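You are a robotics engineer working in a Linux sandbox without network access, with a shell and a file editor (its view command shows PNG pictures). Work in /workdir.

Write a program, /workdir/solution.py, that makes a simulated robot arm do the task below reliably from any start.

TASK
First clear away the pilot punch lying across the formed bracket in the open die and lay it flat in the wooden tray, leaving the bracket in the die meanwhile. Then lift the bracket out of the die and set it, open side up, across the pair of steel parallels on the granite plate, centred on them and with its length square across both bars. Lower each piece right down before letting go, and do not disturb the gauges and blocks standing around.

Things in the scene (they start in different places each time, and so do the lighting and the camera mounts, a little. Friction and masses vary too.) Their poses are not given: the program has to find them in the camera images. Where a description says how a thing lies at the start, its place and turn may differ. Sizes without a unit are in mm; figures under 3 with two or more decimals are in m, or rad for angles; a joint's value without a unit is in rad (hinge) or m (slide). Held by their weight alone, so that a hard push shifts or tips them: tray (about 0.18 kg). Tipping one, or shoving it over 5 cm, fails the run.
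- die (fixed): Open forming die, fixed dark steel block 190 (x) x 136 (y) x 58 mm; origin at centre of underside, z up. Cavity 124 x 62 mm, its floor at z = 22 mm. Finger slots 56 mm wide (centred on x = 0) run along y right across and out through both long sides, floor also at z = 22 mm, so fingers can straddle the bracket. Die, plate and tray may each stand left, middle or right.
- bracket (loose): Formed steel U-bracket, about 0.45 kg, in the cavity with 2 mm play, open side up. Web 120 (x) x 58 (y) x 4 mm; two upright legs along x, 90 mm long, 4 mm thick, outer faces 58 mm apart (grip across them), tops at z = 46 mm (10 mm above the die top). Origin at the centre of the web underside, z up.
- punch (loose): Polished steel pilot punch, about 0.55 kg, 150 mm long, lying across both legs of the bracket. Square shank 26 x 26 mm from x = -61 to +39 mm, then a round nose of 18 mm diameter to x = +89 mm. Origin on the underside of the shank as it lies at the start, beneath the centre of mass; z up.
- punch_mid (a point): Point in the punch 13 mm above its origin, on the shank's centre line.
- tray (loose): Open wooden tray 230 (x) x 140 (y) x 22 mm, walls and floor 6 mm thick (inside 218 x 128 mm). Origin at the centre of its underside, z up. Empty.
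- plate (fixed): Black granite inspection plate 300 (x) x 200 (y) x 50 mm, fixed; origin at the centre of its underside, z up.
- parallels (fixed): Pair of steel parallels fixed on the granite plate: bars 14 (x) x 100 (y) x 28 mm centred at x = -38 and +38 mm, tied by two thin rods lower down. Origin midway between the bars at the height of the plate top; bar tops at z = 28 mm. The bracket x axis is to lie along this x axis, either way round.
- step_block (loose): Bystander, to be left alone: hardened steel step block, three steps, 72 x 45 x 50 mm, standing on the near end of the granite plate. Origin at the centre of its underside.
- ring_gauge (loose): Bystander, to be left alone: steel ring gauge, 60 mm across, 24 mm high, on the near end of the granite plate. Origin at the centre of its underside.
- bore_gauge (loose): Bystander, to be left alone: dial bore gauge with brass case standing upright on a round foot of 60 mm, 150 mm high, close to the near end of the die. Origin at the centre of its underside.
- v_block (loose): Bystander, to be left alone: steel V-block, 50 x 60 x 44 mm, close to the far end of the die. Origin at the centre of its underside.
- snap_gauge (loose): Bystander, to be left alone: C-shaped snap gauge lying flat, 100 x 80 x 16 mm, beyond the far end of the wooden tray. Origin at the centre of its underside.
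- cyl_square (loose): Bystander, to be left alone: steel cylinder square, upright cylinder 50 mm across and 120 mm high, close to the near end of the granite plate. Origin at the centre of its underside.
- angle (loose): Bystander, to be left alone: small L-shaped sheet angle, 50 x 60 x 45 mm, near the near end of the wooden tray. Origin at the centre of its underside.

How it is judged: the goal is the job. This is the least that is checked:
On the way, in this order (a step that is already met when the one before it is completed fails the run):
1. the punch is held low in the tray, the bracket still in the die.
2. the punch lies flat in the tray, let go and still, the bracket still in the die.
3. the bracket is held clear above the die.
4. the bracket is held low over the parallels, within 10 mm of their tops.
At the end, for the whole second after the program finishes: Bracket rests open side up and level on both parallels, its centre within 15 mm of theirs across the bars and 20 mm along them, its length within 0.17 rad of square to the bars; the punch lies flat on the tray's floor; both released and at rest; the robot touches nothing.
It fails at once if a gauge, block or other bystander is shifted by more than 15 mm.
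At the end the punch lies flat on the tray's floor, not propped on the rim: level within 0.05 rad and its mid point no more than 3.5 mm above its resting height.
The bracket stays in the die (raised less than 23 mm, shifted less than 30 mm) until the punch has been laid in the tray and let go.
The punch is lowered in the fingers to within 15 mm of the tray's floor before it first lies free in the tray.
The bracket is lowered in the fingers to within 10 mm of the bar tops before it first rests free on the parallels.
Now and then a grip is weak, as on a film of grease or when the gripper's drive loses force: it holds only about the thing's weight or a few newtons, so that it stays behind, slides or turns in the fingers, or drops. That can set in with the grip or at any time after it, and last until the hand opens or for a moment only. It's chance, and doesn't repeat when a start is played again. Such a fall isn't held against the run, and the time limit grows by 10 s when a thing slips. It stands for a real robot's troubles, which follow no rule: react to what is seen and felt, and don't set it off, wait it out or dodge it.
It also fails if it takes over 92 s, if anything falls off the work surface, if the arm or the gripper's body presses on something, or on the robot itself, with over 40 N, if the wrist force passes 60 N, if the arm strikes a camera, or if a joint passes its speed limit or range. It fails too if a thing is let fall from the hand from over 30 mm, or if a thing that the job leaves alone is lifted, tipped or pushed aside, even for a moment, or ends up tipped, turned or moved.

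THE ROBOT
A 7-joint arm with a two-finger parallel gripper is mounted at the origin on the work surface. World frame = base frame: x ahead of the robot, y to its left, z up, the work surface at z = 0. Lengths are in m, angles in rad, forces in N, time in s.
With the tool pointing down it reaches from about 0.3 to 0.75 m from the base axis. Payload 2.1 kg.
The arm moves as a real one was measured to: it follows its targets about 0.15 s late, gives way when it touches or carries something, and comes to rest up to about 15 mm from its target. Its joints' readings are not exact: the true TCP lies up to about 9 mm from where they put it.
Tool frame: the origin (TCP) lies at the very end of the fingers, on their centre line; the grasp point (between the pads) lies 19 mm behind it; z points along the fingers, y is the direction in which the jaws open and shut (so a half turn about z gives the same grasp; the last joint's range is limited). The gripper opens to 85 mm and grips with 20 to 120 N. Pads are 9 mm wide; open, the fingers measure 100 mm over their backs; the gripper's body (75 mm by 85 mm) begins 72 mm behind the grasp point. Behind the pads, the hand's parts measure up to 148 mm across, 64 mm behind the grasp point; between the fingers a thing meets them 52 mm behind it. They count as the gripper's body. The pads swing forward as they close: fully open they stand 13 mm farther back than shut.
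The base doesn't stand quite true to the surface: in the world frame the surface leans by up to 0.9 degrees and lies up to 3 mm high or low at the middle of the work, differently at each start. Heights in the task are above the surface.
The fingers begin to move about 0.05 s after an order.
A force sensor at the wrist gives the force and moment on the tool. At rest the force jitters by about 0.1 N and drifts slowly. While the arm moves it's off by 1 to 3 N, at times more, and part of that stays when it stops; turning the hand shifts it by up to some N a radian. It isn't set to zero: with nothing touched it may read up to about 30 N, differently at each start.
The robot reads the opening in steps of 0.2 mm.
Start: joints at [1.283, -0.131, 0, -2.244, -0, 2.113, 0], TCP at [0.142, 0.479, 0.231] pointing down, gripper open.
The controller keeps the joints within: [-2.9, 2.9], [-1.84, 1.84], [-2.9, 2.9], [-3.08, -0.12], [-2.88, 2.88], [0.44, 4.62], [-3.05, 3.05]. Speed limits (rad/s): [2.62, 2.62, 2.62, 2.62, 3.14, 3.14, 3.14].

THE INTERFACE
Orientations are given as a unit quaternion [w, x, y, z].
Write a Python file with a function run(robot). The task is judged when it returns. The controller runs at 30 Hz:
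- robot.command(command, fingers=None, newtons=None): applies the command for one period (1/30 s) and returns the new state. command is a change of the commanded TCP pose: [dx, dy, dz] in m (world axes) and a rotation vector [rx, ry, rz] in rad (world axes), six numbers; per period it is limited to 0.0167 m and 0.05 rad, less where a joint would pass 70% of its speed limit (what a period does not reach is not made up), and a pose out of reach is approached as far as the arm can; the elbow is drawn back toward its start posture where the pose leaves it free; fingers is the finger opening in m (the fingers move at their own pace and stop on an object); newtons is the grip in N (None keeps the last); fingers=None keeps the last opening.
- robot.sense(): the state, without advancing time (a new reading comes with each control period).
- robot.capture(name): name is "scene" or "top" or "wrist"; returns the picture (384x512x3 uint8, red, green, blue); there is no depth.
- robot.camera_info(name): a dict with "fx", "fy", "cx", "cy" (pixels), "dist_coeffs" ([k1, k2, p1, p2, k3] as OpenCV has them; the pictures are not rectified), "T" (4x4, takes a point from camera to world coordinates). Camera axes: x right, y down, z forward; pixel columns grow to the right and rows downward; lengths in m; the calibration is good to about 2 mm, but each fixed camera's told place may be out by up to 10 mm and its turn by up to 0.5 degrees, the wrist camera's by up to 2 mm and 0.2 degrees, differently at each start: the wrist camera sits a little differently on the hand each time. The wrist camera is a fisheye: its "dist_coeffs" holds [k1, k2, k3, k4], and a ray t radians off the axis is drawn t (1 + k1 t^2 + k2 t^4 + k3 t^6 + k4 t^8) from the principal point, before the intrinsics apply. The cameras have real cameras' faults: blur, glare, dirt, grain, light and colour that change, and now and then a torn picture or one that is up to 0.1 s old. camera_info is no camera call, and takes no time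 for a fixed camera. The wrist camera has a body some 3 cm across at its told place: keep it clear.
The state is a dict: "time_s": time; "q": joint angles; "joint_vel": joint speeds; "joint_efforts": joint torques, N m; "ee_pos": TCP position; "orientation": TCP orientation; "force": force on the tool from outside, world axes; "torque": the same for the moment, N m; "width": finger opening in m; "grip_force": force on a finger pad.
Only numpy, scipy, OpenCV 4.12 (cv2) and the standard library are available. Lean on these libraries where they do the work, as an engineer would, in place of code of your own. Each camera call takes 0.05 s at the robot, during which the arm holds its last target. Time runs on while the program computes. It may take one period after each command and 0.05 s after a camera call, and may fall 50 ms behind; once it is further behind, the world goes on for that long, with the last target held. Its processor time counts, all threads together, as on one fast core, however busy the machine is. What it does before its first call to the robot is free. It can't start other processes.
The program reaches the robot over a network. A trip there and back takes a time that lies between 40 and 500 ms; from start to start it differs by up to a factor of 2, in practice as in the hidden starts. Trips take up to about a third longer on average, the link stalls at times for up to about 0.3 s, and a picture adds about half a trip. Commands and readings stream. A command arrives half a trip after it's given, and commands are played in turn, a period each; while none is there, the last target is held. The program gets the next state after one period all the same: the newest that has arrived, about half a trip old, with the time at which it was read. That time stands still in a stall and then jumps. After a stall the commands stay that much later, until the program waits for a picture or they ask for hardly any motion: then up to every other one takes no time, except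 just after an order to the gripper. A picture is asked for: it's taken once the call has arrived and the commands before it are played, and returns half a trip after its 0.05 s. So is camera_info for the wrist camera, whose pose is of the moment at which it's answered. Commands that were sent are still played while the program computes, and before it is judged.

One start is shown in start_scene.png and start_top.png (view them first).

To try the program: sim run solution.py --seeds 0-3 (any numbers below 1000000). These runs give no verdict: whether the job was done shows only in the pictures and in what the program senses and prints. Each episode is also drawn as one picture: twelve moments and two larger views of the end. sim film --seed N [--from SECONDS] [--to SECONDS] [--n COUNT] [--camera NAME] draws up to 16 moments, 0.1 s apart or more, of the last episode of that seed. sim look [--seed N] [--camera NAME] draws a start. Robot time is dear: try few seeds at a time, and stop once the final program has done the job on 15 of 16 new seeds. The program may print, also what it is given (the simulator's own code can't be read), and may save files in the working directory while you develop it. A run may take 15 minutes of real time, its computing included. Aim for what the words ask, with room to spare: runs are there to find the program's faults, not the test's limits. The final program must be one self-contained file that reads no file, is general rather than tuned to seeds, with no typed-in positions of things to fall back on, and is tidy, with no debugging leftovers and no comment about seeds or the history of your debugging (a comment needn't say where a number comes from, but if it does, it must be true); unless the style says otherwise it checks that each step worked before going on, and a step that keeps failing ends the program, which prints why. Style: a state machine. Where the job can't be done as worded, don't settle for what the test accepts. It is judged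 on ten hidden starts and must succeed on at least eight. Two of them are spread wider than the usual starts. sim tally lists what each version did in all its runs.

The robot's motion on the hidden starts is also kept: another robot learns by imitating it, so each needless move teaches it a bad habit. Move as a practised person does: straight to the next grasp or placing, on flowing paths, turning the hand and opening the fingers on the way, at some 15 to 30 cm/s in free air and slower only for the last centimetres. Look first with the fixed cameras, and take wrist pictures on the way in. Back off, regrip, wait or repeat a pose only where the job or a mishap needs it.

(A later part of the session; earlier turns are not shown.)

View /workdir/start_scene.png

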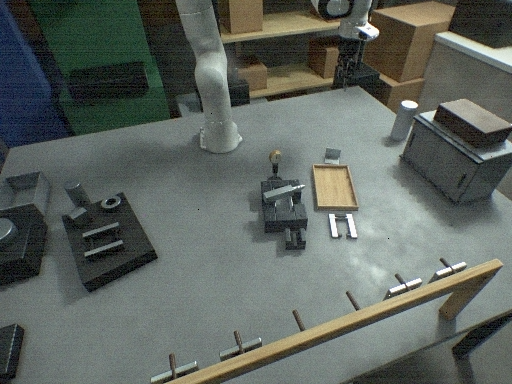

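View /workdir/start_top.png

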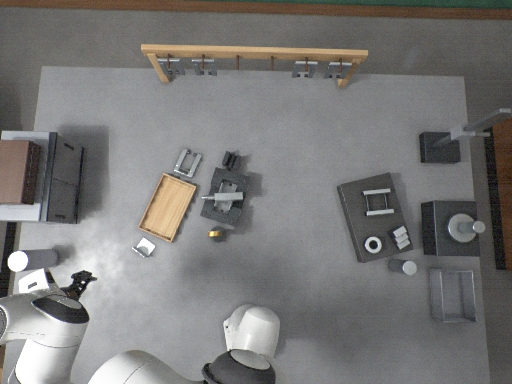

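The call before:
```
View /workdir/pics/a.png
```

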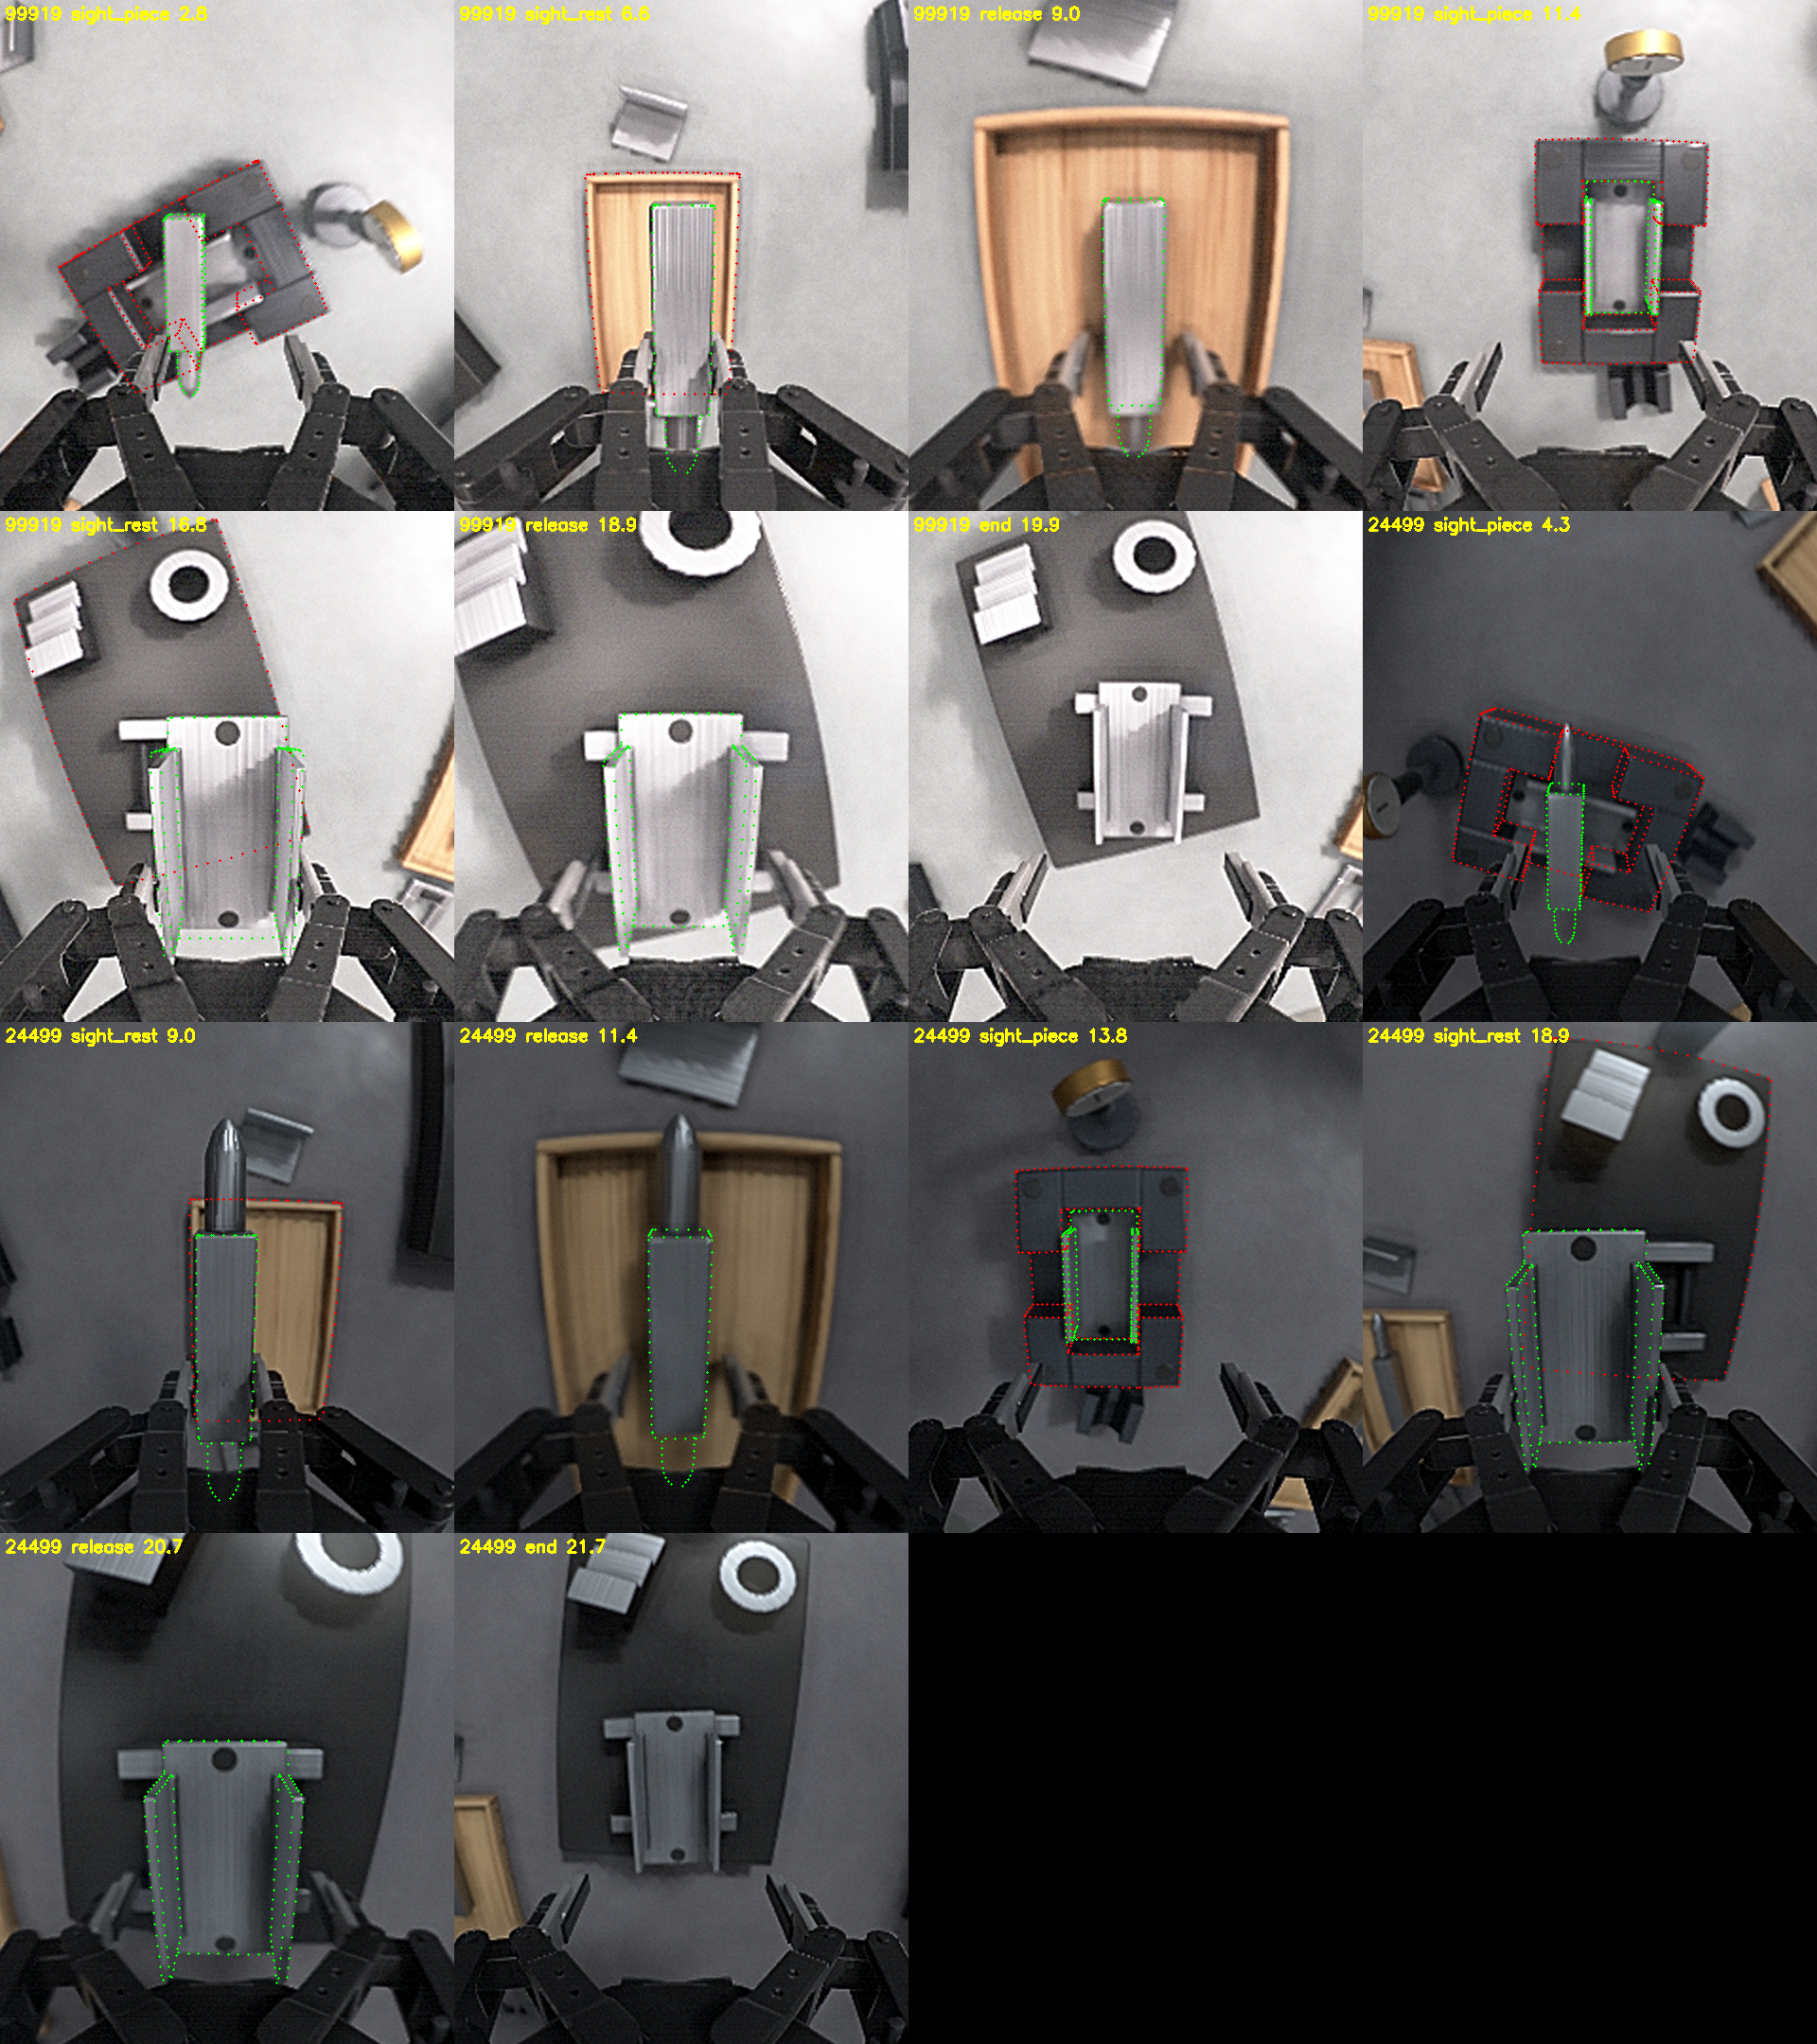

